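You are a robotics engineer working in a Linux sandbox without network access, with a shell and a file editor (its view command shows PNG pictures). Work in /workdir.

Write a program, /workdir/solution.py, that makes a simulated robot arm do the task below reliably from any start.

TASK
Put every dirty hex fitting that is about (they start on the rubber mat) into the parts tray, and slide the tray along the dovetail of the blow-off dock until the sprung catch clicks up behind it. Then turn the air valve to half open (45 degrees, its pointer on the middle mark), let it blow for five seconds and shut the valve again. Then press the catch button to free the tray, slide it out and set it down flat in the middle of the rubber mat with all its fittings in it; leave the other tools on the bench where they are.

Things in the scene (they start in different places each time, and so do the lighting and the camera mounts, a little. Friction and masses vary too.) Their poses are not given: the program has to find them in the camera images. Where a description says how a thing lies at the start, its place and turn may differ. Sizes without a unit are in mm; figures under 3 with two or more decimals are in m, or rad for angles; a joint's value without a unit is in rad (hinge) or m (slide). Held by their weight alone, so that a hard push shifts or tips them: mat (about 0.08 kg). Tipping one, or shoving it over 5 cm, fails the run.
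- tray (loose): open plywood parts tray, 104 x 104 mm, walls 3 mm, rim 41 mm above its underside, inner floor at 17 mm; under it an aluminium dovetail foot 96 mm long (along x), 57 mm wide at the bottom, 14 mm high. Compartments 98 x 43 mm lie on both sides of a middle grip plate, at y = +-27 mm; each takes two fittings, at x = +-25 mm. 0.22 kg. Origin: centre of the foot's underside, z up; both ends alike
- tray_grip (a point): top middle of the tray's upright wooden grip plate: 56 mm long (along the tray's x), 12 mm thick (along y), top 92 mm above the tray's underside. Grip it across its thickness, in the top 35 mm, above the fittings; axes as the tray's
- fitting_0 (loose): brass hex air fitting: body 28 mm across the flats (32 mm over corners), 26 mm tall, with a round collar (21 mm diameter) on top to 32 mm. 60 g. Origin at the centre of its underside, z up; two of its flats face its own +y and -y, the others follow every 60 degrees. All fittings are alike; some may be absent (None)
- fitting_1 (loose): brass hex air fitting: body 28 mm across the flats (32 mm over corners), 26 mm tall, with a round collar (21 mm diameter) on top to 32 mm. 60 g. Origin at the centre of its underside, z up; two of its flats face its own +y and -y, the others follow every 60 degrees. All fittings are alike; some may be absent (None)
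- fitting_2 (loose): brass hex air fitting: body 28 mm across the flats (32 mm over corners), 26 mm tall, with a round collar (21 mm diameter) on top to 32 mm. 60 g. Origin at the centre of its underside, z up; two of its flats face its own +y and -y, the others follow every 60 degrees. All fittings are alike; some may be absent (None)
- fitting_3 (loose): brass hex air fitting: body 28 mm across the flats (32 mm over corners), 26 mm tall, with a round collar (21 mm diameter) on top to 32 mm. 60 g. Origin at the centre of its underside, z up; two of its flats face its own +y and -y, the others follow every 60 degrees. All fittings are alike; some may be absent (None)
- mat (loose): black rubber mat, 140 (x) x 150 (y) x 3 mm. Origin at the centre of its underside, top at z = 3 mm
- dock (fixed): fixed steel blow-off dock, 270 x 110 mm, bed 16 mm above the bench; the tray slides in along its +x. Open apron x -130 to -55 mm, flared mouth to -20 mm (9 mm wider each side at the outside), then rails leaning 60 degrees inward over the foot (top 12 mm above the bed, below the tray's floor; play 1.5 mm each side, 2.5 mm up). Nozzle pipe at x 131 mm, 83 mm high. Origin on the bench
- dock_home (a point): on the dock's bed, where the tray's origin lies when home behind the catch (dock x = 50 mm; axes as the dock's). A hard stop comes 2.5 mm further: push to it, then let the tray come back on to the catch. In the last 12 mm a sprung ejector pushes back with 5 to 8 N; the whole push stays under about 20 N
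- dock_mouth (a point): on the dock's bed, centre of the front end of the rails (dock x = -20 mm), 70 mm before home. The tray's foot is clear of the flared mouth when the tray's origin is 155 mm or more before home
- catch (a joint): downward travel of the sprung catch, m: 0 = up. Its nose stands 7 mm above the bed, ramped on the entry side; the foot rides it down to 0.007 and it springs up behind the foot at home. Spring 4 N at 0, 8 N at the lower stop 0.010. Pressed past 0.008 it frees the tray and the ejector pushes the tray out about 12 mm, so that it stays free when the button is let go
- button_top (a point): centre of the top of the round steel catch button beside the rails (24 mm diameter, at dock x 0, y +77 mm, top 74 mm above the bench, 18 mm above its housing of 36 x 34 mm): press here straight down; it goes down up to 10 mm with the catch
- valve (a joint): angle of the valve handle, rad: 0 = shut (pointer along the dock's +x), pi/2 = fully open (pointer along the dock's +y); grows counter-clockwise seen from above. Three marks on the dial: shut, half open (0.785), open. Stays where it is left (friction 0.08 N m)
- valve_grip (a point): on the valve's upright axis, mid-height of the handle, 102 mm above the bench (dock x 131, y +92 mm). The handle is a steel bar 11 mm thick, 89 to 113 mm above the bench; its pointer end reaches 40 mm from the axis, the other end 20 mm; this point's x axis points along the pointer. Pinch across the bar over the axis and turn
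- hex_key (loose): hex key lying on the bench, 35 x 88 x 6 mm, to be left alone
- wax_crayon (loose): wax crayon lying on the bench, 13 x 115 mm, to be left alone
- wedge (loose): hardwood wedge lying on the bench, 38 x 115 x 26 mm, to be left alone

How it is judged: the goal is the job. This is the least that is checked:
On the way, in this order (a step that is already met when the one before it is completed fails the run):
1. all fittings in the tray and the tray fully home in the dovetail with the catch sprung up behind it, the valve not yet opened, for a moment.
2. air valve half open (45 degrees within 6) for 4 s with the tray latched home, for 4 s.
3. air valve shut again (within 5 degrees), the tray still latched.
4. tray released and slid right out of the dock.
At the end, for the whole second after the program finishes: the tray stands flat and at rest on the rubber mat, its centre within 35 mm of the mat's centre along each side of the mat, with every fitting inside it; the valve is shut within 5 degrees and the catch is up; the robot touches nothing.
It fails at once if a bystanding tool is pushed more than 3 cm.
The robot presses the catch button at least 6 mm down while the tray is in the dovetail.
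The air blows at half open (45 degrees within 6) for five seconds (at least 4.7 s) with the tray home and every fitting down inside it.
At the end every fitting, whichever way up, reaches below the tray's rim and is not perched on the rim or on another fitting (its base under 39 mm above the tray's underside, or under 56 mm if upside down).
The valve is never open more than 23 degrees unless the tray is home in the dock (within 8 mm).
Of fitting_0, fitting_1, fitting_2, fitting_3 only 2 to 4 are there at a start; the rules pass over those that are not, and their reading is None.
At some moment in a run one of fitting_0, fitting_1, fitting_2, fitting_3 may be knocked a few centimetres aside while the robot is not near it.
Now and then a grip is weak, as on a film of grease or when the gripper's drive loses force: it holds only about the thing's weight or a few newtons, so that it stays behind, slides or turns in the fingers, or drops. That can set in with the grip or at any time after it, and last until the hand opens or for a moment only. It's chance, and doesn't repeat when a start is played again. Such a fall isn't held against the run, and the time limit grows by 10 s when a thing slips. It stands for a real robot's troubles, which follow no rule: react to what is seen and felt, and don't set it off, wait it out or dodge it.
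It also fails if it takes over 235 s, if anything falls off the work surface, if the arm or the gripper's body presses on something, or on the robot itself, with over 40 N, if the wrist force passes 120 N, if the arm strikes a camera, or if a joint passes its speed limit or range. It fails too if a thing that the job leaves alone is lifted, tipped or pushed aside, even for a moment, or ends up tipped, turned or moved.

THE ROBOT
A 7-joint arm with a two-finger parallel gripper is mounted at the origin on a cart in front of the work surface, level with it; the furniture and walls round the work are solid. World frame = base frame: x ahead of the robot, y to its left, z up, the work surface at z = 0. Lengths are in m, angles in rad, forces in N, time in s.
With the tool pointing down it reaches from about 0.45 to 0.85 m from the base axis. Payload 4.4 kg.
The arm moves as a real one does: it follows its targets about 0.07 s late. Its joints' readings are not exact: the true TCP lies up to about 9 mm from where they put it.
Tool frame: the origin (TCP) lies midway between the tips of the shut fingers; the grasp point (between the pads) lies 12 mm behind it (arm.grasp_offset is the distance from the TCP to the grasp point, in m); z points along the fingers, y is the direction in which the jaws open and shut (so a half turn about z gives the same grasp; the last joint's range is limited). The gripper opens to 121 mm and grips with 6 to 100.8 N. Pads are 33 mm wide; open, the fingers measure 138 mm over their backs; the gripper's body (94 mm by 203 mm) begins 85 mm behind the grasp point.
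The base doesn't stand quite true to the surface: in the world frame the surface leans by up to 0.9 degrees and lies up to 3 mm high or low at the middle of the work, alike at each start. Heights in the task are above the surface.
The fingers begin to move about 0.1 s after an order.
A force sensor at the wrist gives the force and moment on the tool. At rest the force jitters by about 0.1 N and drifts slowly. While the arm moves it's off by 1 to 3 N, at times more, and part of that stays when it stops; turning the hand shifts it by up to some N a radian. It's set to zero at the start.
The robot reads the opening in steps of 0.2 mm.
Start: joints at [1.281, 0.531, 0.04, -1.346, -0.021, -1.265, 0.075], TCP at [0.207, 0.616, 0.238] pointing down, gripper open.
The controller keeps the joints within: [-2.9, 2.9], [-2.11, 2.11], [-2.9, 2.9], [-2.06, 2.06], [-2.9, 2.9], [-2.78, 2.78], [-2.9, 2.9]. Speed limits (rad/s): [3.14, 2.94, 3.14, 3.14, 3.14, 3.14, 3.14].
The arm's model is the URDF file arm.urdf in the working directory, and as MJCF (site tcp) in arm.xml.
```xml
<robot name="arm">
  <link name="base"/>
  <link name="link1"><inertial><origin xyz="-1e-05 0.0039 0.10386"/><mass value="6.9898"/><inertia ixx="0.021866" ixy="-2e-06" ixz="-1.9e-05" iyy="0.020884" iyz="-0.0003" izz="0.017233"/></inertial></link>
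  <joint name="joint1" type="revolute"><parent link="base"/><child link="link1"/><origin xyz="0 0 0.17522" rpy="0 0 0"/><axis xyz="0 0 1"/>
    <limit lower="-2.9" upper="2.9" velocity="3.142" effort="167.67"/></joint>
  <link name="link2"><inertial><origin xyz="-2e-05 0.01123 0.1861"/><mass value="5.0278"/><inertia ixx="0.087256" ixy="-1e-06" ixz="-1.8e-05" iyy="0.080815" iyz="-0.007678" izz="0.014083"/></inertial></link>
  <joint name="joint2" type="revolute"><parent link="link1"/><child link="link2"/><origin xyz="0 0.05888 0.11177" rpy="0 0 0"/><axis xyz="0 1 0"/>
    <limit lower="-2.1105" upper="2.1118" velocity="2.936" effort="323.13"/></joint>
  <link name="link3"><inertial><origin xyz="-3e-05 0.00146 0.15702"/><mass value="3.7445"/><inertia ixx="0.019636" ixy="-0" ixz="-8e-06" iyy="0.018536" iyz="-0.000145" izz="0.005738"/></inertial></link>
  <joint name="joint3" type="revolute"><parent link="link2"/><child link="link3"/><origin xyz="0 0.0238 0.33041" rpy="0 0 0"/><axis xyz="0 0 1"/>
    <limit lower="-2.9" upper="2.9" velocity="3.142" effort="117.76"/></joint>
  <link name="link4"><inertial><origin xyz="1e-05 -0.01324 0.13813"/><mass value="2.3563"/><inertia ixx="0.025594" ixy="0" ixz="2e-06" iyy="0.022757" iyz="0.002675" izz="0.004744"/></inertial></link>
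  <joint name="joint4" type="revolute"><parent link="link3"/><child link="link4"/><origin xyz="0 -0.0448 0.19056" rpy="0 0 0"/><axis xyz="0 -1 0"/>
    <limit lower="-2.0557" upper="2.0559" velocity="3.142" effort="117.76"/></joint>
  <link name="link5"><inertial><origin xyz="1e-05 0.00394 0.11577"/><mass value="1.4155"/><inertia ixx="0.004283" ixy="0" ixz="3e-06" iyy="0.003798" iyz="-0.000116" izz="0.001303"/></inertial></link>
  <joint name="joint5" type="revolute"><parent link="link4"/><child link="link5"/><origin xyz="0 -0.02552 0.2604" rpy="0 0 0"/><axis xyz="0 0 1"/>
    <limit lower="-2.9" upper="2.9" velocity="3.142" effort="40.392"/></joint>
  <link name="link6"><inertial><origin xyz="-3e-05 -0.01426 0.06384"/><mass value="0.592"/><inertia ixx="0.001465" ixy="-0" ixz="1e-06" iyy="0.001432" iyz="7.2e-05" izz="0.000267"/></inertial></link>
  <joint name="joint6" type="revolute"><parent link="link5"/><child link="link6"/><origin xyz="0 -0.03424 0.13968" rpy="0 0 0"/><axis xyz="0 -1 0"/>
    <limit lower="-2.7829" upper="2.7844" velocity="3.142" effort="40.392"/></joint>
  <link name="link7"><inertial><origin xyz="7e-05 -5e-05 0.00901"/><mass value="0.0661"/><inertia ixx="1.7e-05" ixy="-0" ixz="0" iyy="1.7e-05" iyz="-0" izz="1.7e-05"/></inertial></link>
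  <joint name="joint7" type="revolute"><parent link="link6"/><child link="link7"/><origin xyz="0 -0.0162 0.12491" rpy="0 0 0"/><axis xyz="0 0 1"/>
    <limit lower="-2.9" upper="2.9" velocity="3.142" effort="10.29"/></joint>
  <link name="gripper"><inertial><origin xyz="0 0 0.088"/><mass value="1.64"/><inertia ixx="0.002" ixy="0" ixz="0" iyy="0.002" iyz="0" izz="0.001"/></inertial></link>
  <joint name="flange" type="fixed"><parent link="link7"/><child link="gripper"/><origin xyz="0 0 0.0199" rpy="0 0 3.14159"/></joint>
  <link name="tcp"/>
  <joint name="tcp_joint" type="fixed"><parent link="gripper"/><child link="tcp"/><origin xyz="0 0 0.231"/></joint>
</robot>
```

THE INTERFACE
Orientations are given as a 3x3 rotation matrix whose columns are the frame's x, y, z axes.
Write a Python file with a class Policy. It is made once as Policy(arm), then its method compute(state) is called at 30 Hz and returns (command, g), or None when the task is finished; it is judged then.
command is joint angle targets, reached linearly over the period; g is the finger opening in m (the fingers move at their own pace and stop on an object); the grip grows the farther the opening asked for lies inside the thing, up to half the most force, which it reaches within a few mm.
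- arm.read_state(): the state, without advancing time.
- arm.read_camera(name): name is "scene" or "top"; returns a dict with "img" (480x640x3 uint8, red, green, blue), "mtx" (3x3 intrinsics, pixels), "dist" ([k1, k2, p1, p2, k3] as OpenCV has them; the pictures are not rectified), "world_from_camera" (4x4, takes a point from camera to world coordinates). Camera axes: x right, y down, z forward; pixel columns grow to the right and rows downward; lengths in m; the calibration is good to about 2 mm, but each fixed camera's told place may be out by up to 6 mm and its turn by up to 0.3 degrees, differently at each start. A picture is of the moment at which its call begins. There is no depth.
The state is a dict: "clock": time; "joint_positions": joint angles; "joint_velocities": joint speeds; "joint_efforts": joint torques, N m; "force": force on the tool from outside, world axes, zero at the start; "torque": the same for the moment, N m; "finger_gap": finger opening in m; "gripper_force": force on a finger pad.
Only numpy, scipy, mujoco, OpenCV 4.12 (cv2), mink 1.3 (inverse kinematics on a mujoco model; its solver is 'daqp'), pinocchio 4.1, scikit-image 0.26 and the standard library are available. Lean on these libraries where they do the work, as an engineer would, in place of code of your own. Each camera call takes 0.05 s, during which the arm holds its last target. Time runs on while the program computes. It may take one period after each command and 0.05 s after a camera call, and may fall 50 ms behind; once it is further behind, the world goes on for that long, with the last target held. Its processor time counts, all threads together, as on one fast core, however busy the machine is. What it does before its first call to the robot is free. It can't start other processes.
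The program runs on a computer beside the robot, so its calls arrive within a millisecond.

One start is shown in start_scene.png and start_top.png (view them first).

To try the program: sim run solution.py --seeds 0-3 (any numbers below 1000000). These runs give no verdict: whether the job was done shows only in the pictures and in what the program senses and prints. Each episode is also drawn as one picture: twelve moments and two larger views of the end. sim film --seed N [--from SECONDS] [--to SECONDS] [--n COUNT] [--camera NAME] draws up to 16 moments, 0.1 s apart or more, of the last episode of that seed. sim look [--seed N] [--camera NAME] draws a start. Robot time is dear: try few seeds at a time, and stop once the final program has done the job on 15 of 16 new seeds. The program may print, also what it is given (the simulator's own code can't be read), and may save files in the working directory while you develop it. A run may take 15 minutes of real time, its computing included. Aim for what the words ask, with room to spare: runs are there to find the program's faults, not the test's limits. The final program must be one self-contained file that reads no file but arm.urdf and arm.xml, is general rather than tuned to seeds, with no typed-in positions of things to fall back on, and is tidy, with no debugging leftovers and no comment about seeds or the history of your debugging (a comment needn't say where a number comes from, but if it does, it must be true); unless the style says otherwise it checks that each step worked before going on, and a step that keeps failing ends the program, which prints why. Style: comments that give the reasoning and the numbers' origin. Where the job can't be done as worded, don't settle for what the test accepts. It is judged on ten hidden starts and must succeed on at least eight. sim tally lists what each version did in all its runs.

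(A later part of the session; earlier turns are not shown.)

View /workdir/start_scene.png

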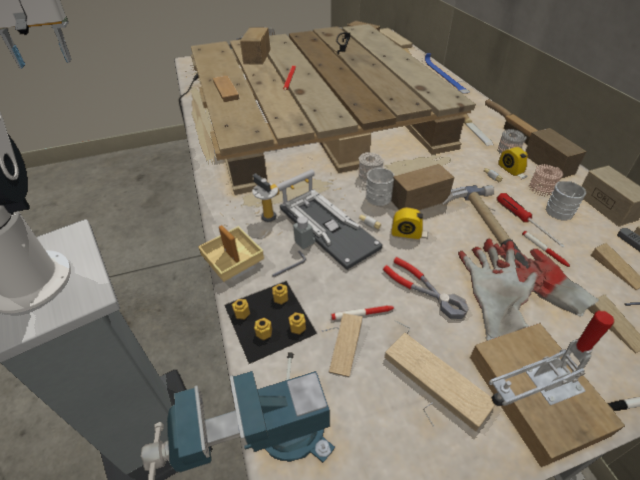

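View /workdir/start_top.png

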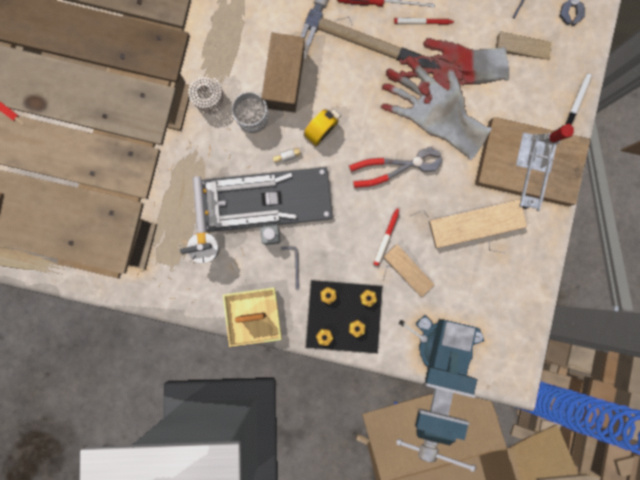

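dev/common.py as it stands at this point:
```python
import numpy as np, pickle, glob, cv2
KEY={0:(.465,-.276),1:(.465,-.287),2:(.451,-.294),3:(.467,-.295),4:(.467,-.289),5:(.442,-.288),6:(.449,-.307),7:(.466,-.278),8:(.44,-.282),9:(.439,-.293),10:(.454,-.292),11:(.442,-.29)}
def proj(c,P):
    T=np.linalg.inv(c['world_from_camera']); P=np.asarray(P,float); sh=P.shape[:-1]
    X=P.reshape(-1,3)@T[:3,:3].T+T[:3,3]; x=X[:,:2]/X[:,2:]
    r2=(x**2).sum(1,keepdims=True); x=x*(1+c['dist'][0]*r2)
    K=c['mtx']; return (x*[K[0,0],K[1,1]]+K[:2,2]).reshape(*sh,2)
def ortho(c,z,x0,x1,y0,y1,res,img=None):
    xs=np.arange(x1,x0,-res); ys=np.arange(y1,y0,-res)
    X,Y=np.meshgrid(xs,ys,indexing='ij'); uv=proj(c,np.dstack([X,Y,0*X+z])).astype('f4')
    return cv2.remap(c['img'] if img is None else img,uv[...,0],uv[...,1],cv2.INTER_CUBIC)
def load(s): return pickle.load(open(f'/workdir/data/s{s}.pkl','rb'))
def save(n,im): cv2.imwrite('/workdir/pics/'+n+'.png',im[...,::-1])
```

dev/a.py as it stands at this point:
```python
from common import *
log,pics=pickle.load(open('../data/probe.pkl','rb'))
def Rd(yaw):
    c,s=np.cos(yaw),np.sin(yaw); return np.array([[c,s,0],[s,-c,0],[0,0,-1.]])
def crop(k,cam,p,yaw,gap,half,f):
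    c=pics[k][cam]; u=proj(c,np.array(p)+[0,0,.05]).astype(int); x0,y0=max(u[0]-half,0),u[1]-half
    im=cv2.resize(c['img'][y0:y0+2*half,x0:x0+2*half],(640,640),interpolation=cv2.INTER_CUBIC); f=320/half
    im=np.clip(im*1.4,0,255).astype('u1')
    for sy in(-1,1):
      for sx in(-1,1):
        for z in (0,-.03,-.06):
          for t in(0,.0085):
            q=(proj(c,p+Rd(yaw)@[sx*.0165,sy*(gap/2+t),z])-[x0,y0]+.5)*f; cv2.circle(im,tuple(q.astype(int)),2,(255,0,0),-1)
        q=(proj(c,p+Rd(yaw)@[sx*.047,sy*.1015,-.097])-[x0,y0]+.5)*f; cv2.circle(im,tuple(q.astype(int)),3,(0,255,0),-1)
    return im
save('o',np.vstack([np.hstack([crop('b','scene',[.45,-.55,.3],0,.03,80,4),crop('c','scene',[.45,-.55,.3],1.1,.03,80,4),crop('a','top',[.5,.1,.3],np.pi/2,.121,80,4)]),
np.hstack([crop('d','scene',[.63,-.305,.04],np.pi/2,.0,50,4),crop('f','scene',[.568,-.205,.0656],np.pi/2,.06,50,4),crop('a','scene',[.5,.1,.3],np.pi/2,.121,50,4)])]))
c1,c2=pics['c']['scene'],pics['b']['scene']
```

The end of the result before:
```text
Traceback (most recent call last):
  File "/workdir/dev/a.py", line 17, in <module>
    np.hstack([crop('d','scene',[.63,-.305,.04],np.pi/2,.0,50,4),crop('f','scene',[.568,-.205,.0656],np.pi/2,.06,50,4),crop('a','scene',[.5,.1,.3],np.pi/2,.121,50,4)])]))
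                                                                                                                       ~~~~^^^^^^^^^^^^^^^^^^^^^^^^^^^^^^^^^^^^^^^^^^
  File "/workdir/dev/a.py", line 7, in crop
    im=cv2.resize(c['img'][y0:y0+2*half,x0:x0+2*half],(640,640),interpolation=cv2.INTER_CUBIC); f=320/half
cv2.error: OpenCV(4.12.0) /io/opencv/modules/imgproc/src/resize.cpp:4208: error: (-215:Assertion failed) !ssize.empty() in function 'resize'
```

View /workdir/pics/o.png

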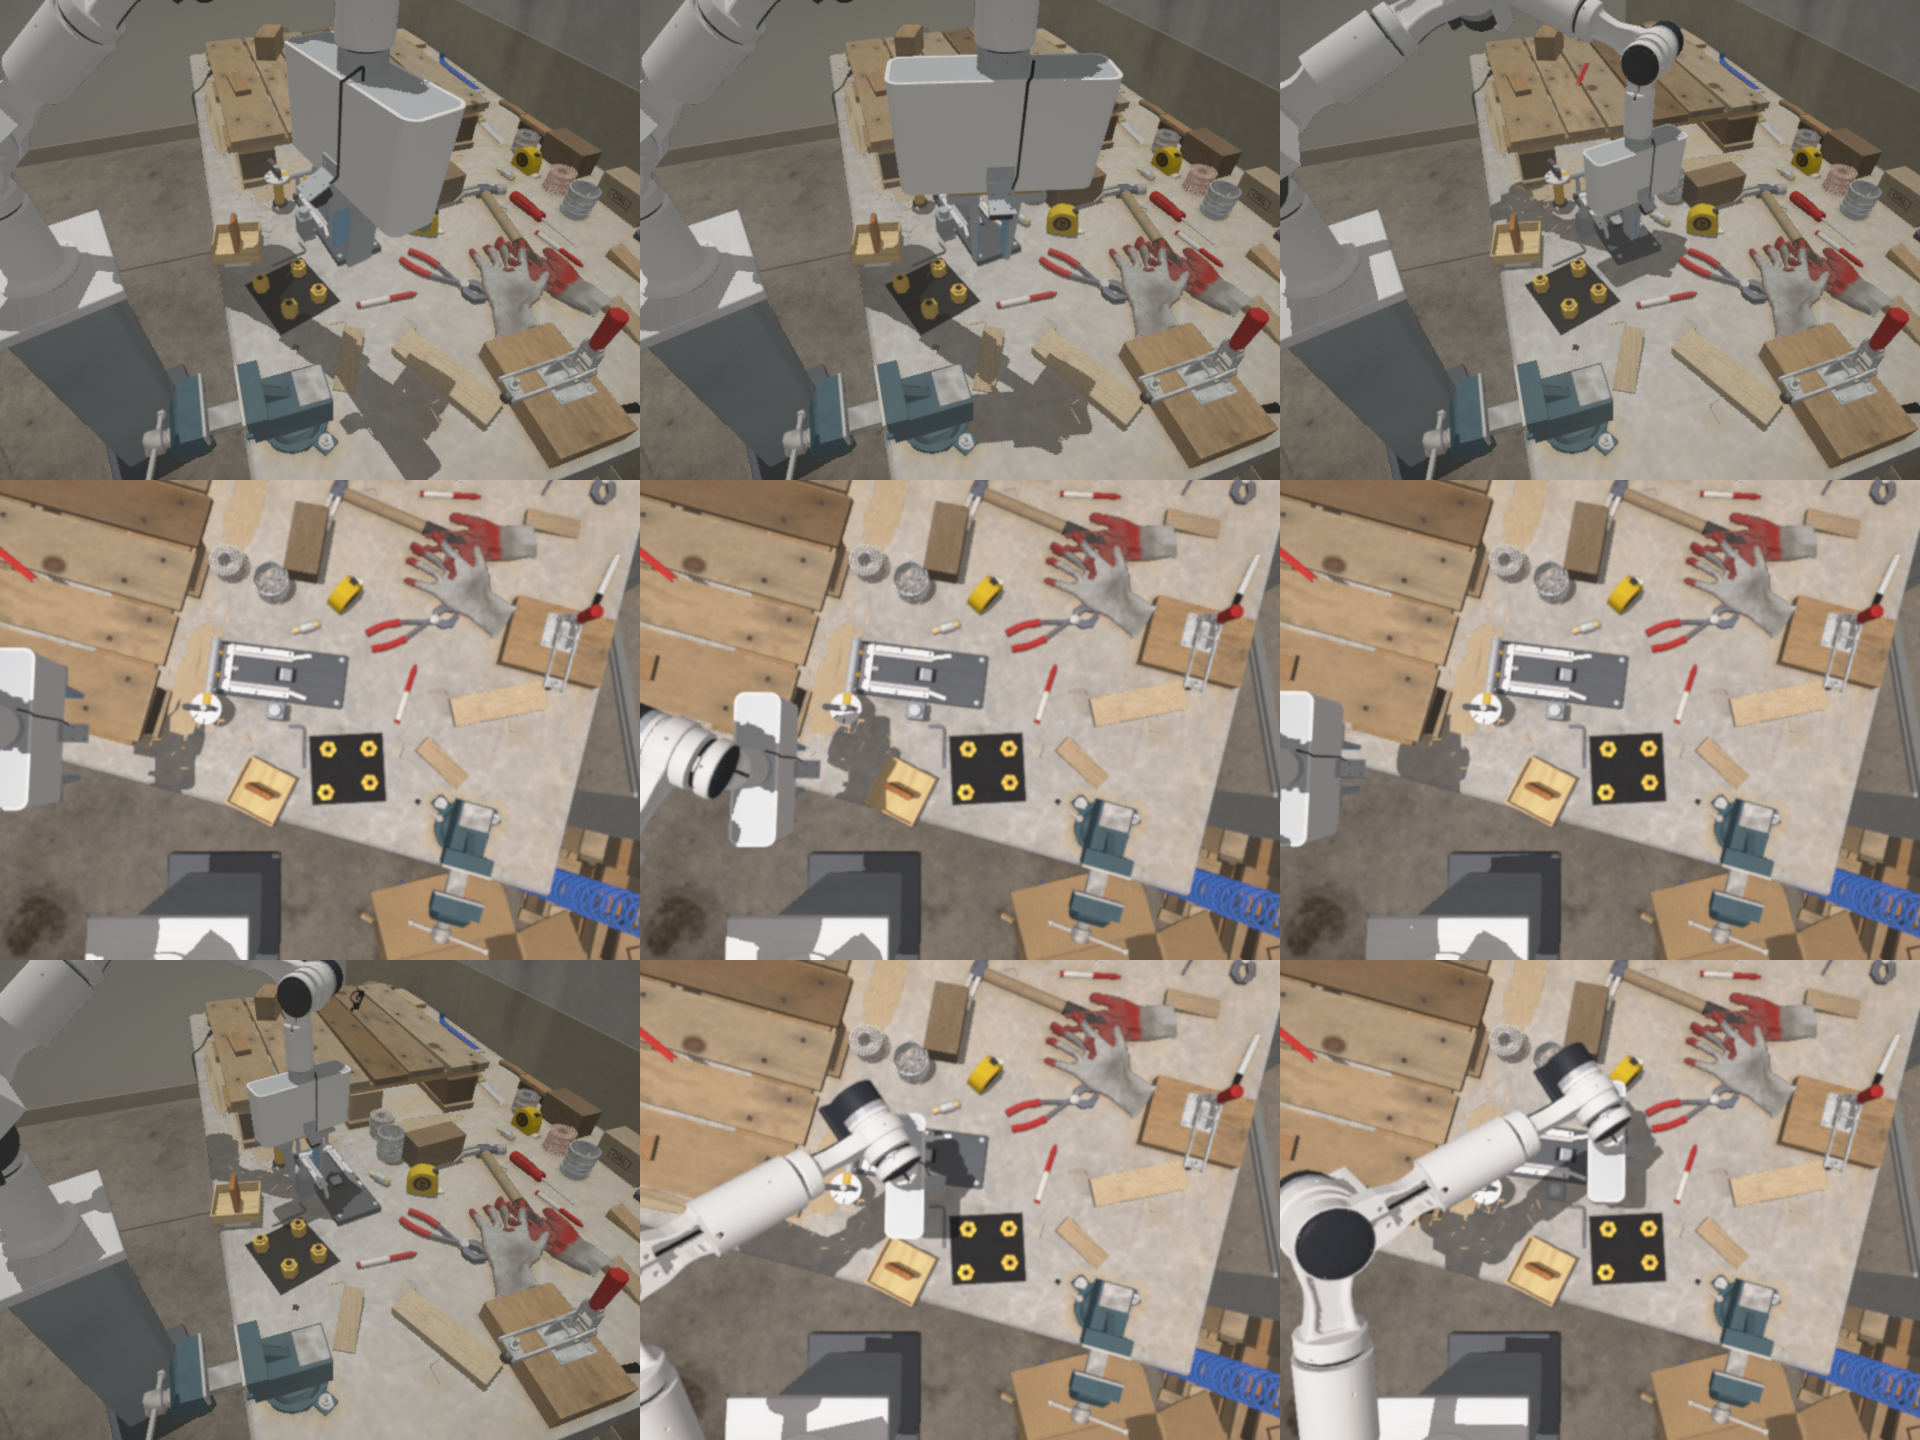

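```bash
cd /workdir/dev; sed -i "s/crop('a','scene',\[.5,.1,.3\],np.pi\/2,.121,50,4)/crop('e','scene',[.568,-.205,.09],np.pi\/2,.0,50,4)/" a.py; python3 a.py
```

View /workdir/pics/o.png

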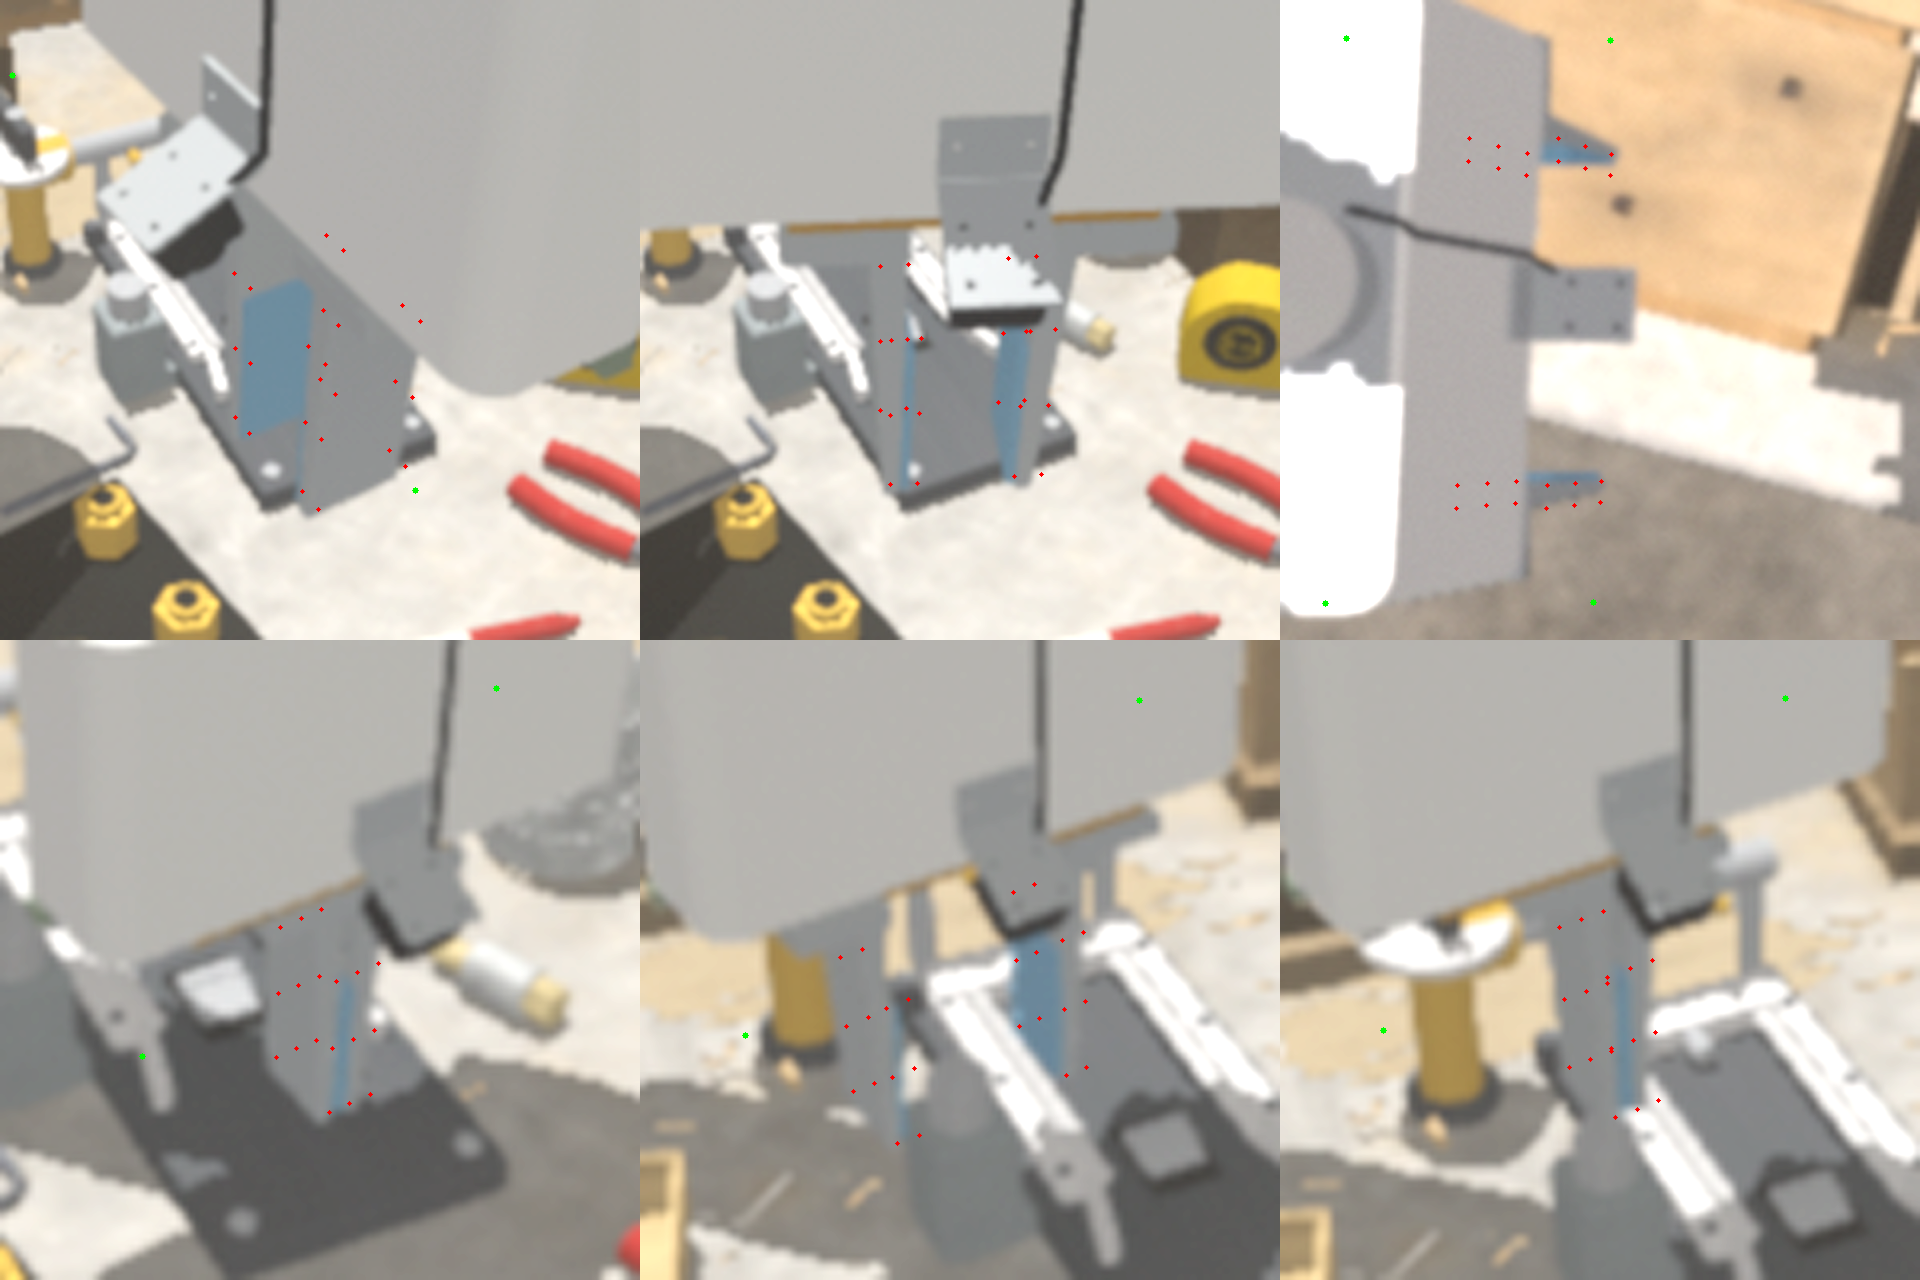

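```bash
cd /workdir/dev; cat > a.py <<'E'
from common import *
from scipy.optimize import least_squares
log,pics=pickle.load(open('../data/probe.pkl','rb'))
def Rd(yaw):
    c,s=np.cos(yaw),np.sin(yaw); return np.array([[c,s,0],[s,-c,0],[0,0,-1.]])
p=np.array([.45,-.55,.3])
def px(k,q):
    c=pics[k]['scene']; u=proj(c,p+[0,0,.05]).astype(int); return np.array(q)/4-.5+u-80
for a,b in (((97,200),(305,303)),((152,255),(422,302)),((175,280),(405,328))):
    r=least_squares(lambda x:np.r_[proj(pics['b']['scene'],p+Rd(0)@x)-px('b',a),proj(pics['c']['scene'],p+Rd(1.1)@x)-px('c',b)],[0,0,-.05]); print(r.x,r.fun)
# pallet corner
d=load(0)
save('o2',np.hstack([cv2.resize(d['top'][0]['img'][170:330,80:240],None,fx=4,fy=4),cv2.resize(d['scene'][0]['img'][90:250,170:330],None,fx=4,fy=4)]))
ims=[]
for s in (0,2,4,6,8,11):
    c=load(s)['top'][0]; o=ortho(c,.04,.3,.75,-.5,.05,.0015).astype('f4')+1
    S=o.sum(2); y=((o[...,0]+o[...,1])/2-o[...,2])/S*3; r=(o[...,0]-o[...,1])/S*3
    ims.append(np.hstack([o,np.dstack([y*255]*3),np.dstack([r*400+40]*3)]).clip(0,255).astype('u1'))
save('o',np.vstack(ims))
E
python3 a.py
```

View /workdir/pics/o.png

View /workdir/pics/o2.png

```text
[-0.06356461 -0.01527133 -0.11245589] [ 0.34541774 -0.77146963  0.25768816  0.73929735]
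[-0.06390397  0.0127533  -0.11198833] [-0.12190717  0.26499077 -0.09478918 -0.26595918]
[-0.0567013   0.01056558 -0.09827416] [-0.40296717  0.86479805 -0.31409245 -0.87171804]
```

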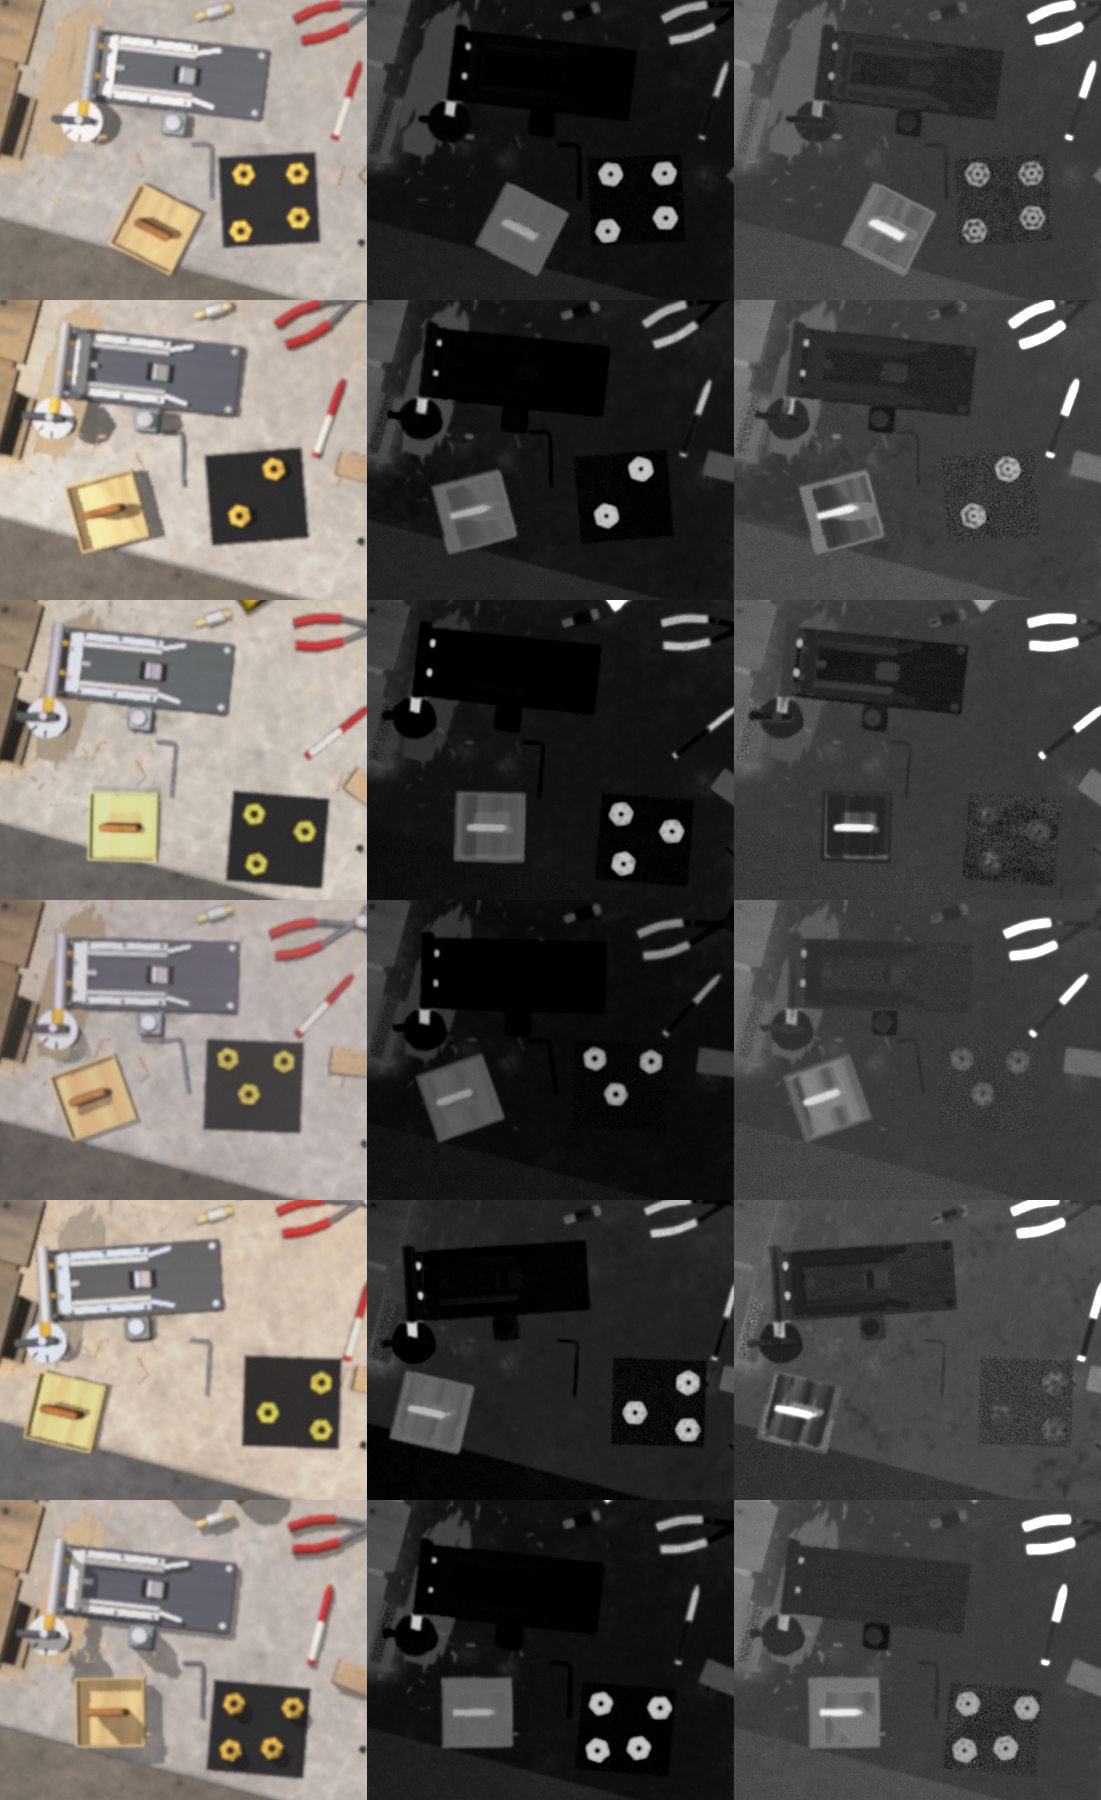

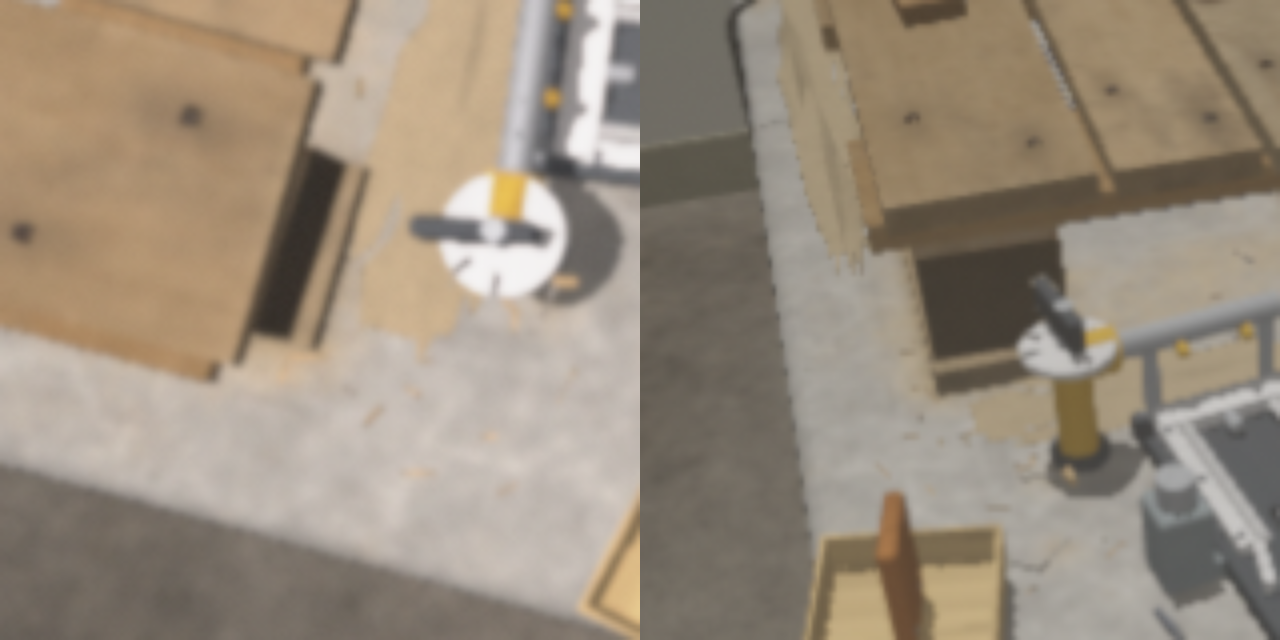

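```bash
cd /workdir/dev; cat > a.py <<'E'
from common import *
from scipy.optimize import minimize
from scipy.ndimage import map_coordinates
def place(pose,P):
    c,s=np.cos(pose[2]),np.sin(pose[2]); return P@np.array([[c,s,0],[-s,c,0],[0,0,1]])+[pose[0],pose[1],0]
def samp(im,c,P):
    uv=proj(c,P); return map_coordinates(im,[uv[...,1],uv[...,0]],order=1)
def seg(a,b,z,n):
    t=np.linspace(0,1,n)[:,None]; P=np.array(a)*(1-t)+np.array(b)*t; d=np.array(b,float)-a; d/=np.linalg.norm(d)
    return np.c_[P,np.full(n,z)]/1e3,np.tile([d[1],-d[0],0],(n,1))
def circ(x,y,z,r,n):
    a=np.arange(n)*2*np.pi/n; N=np.c_[np.cos(a),np.sin(a),0*a]; return (N*r+[x,y,z])/1e3,N
E=[seg((-125,-55),(100,-55),16,40),seg((-130,50),(-130,-50),16,20),seg((100,55),(25,55),12,15),seg((-25,55),(-125,55),12,20)]
E=[(p,-n) for p,n in E]+[circ(0,77,74,12,20),circ(131,92,78,31,20)]
P=np.vstack([e[0] for e in E]);N=np.vstack([e[1] for e in E])
acc={16:[],28:[],74:[],80:[],113:[]}; poses=[]
for s in range(12):
    c=load(s)['top'][0]; g=c['img'].mean(2)
    def f(p,w,g=g): return -(samp(g,c,place(p/[1e3,1e3,100],P-N*w))-samp(g,c,place(p/[1e3,1e3,100],P+N*w))).mean()
    best=min(((f(np.array([x,y,a]),.005),x,y,a) for x in range(610,690,6) for y in range(-240,-140,6) for a in range(142,174,4)))
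    p=np.array(best[1:],float)
    for w in(.004,.002): p=minimize(f,p,args=(w,),method='Nelder-Mead',options=dict(initial_simplex=np.vstack([p,p+np.eye(3)*2]))).x
    print(s,p.round(1),f(p,.002)); p=p/[1e3,1e3,100]; poses.append(p)
    X,Y=np.meshgrid(np.arange(-150,190,.25),np.arange(140,-70,-.25))
    for z in acc:
        uv=proj(c,place(p,np.dstack([X,Y,0*X+z])/1e3)).astype('f4'); acc[z].append(cv2.remap(c['img'],uv[...,0],uv[...,1],cv2.INTER_CUBIC))
out=[]
for z in (28,80):
    im=np.mean(acc[z],0).astype('u1')
    for x in range(-140,190,10):
        for y in range(-60,140,10): cv2.circle(im,((x+150)*4,(140-y)*4),3 if x%50==0 and y%50==0 else 1,(255,0,0),-1)
    out.append(im)
save('o',np.vstack(out))
np.save('avg.npy',np.array([np.mean(acc[z],0) for z in acc]).astype('f4'))
E
python3 a.py
```

View /workdir/pics/o.png

```text
0 [ 640.4 -220.7  144.4] -43.19547687222603
1 [ 635.  -144.5  167. ] -40.320373819038714
2 [ 645.5 -178.7  145.4] -39.772788771622444
3 [ 646.9 -159.1  164.9] -44.841600883497364
4 [ 647.1 -167.6  145.8] -49.21608997752369
5 [ 647.6 -157.7  150.9] -54.11572737379751
6 [ 640.7 -177.7  153.4] -38.25071846633206
7 [ 644.8 -152.9  150.1] -44.6844803819164
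8 [ 633.6 -152.3  163.1] -50.78659088317521
9 [ 646.4 -192.4  162.5] -44.8047595222226
10 [ 653.4 -178.4  147.9] -40.73300913404272
11 [ 620.  -170.5  145. ] -34.508293131059446
```

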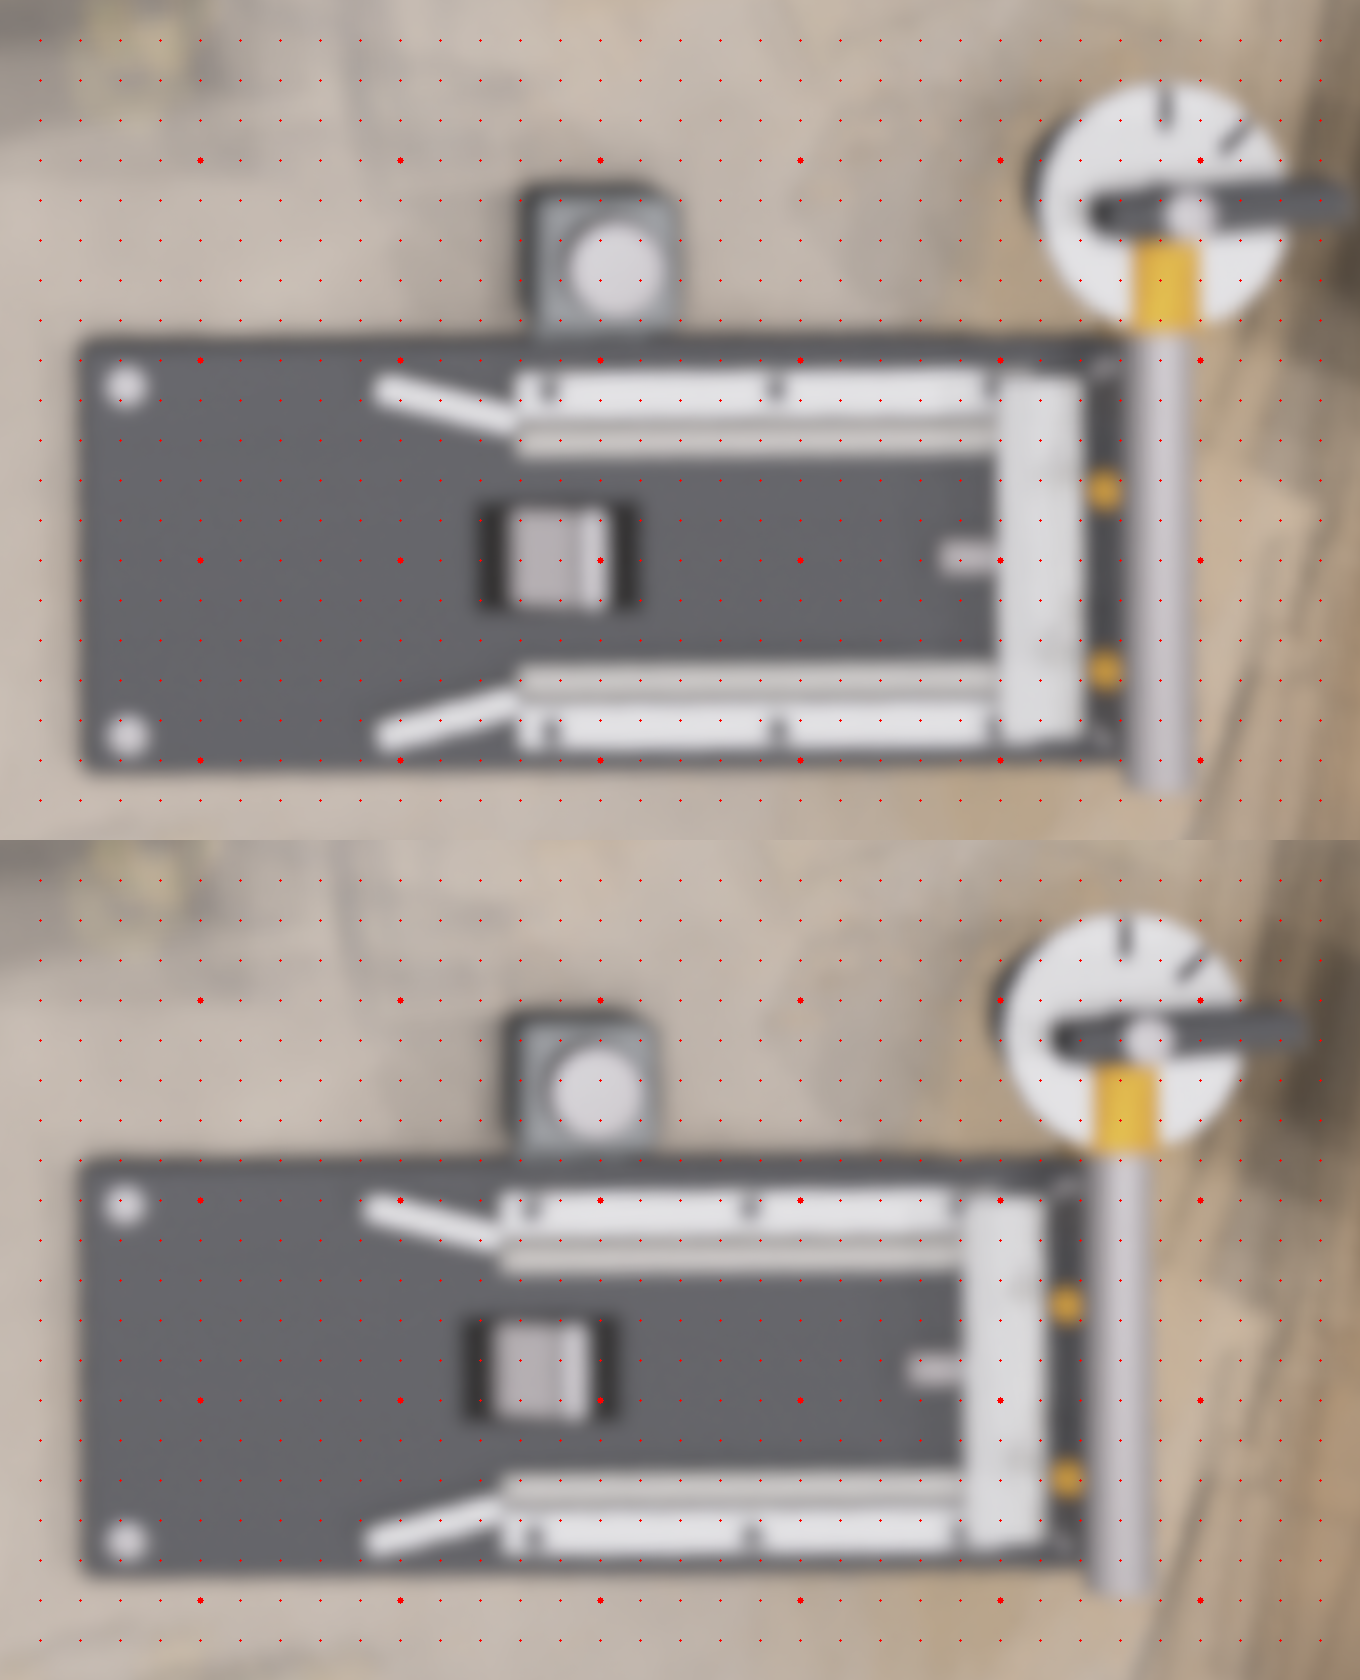

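```bash
cd /workdir/dev; cat > a.py <<'E'
from common import *
rows=[]
for s in (7,8):
    d=load(s); ims=[]
    for n in('top','scene'):
        c=d[n][0]; ims.append(c)
    for z in (.06,.08,.10,.12,.14):
        a,b=[ortho(c,z,.15,.55,-.75,-.35,.001).mean(2) for c in ims]
        rows.append(np.dstack([a/a.mean(),b/b.mean(),b/b.mean()]).__mul__(120).clip(0,255).astype('u1')[:400,:400])
save('o',np.vstack([np.hstack(rows[:5]),np.hstack(rows[5:])]))
save('o2',np.vstack([np.hstack([ortho(load(s)['top'][0],.09,.15,.55,-.75,-.35,.001)[:400,:400] for s in r]) for r in ((0,1,2,3),(4,5,6,7),(8,9,10,11))]))
E
python3 a.py
```

View /workdir/pics/o.png

View /workdir/pics/o2.png

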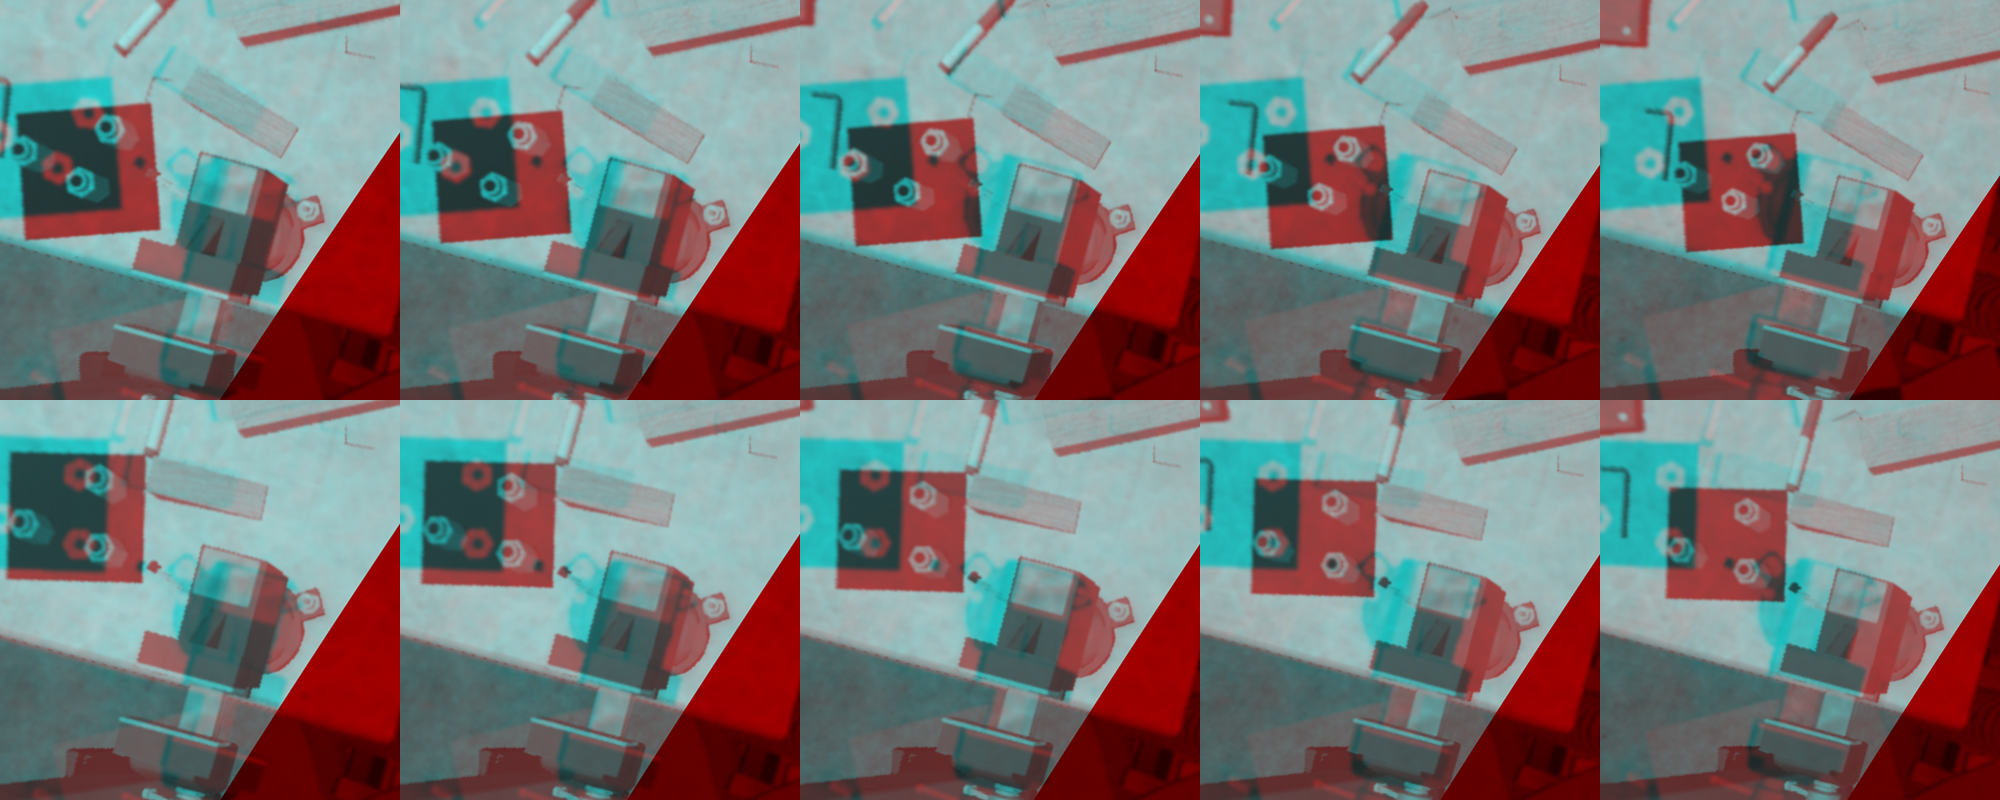

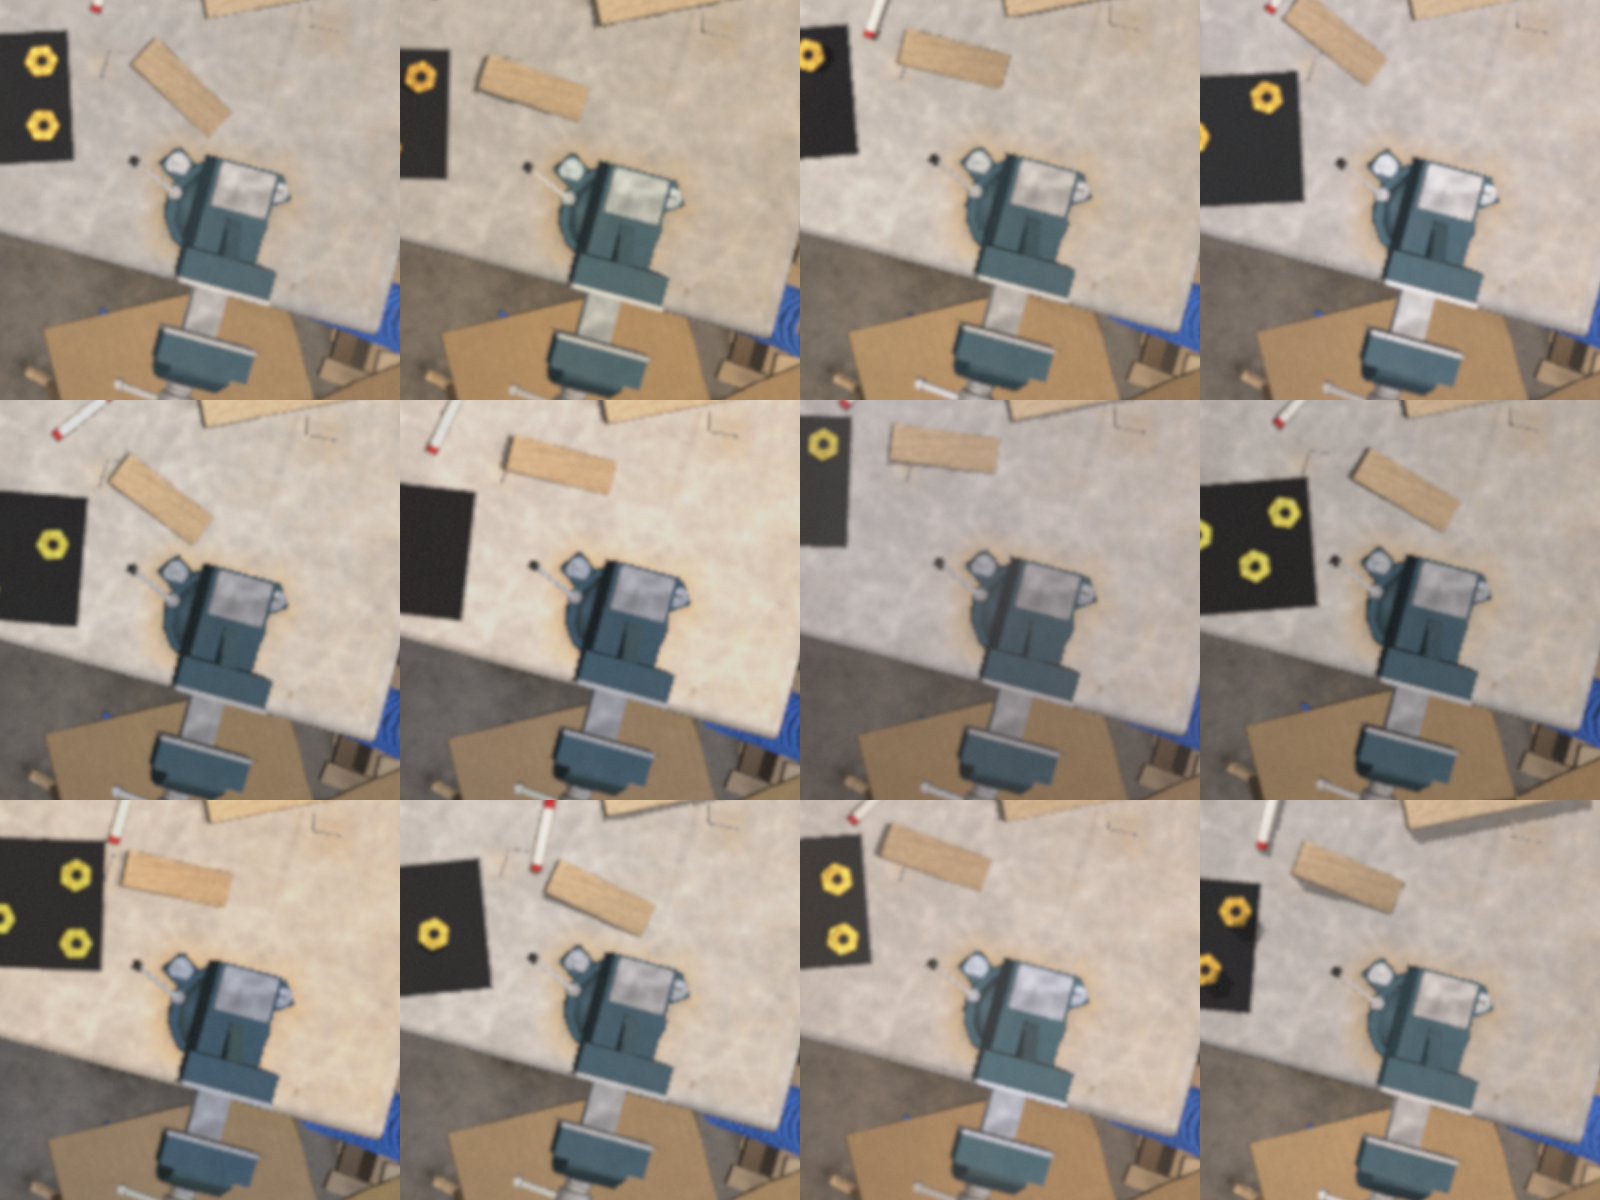

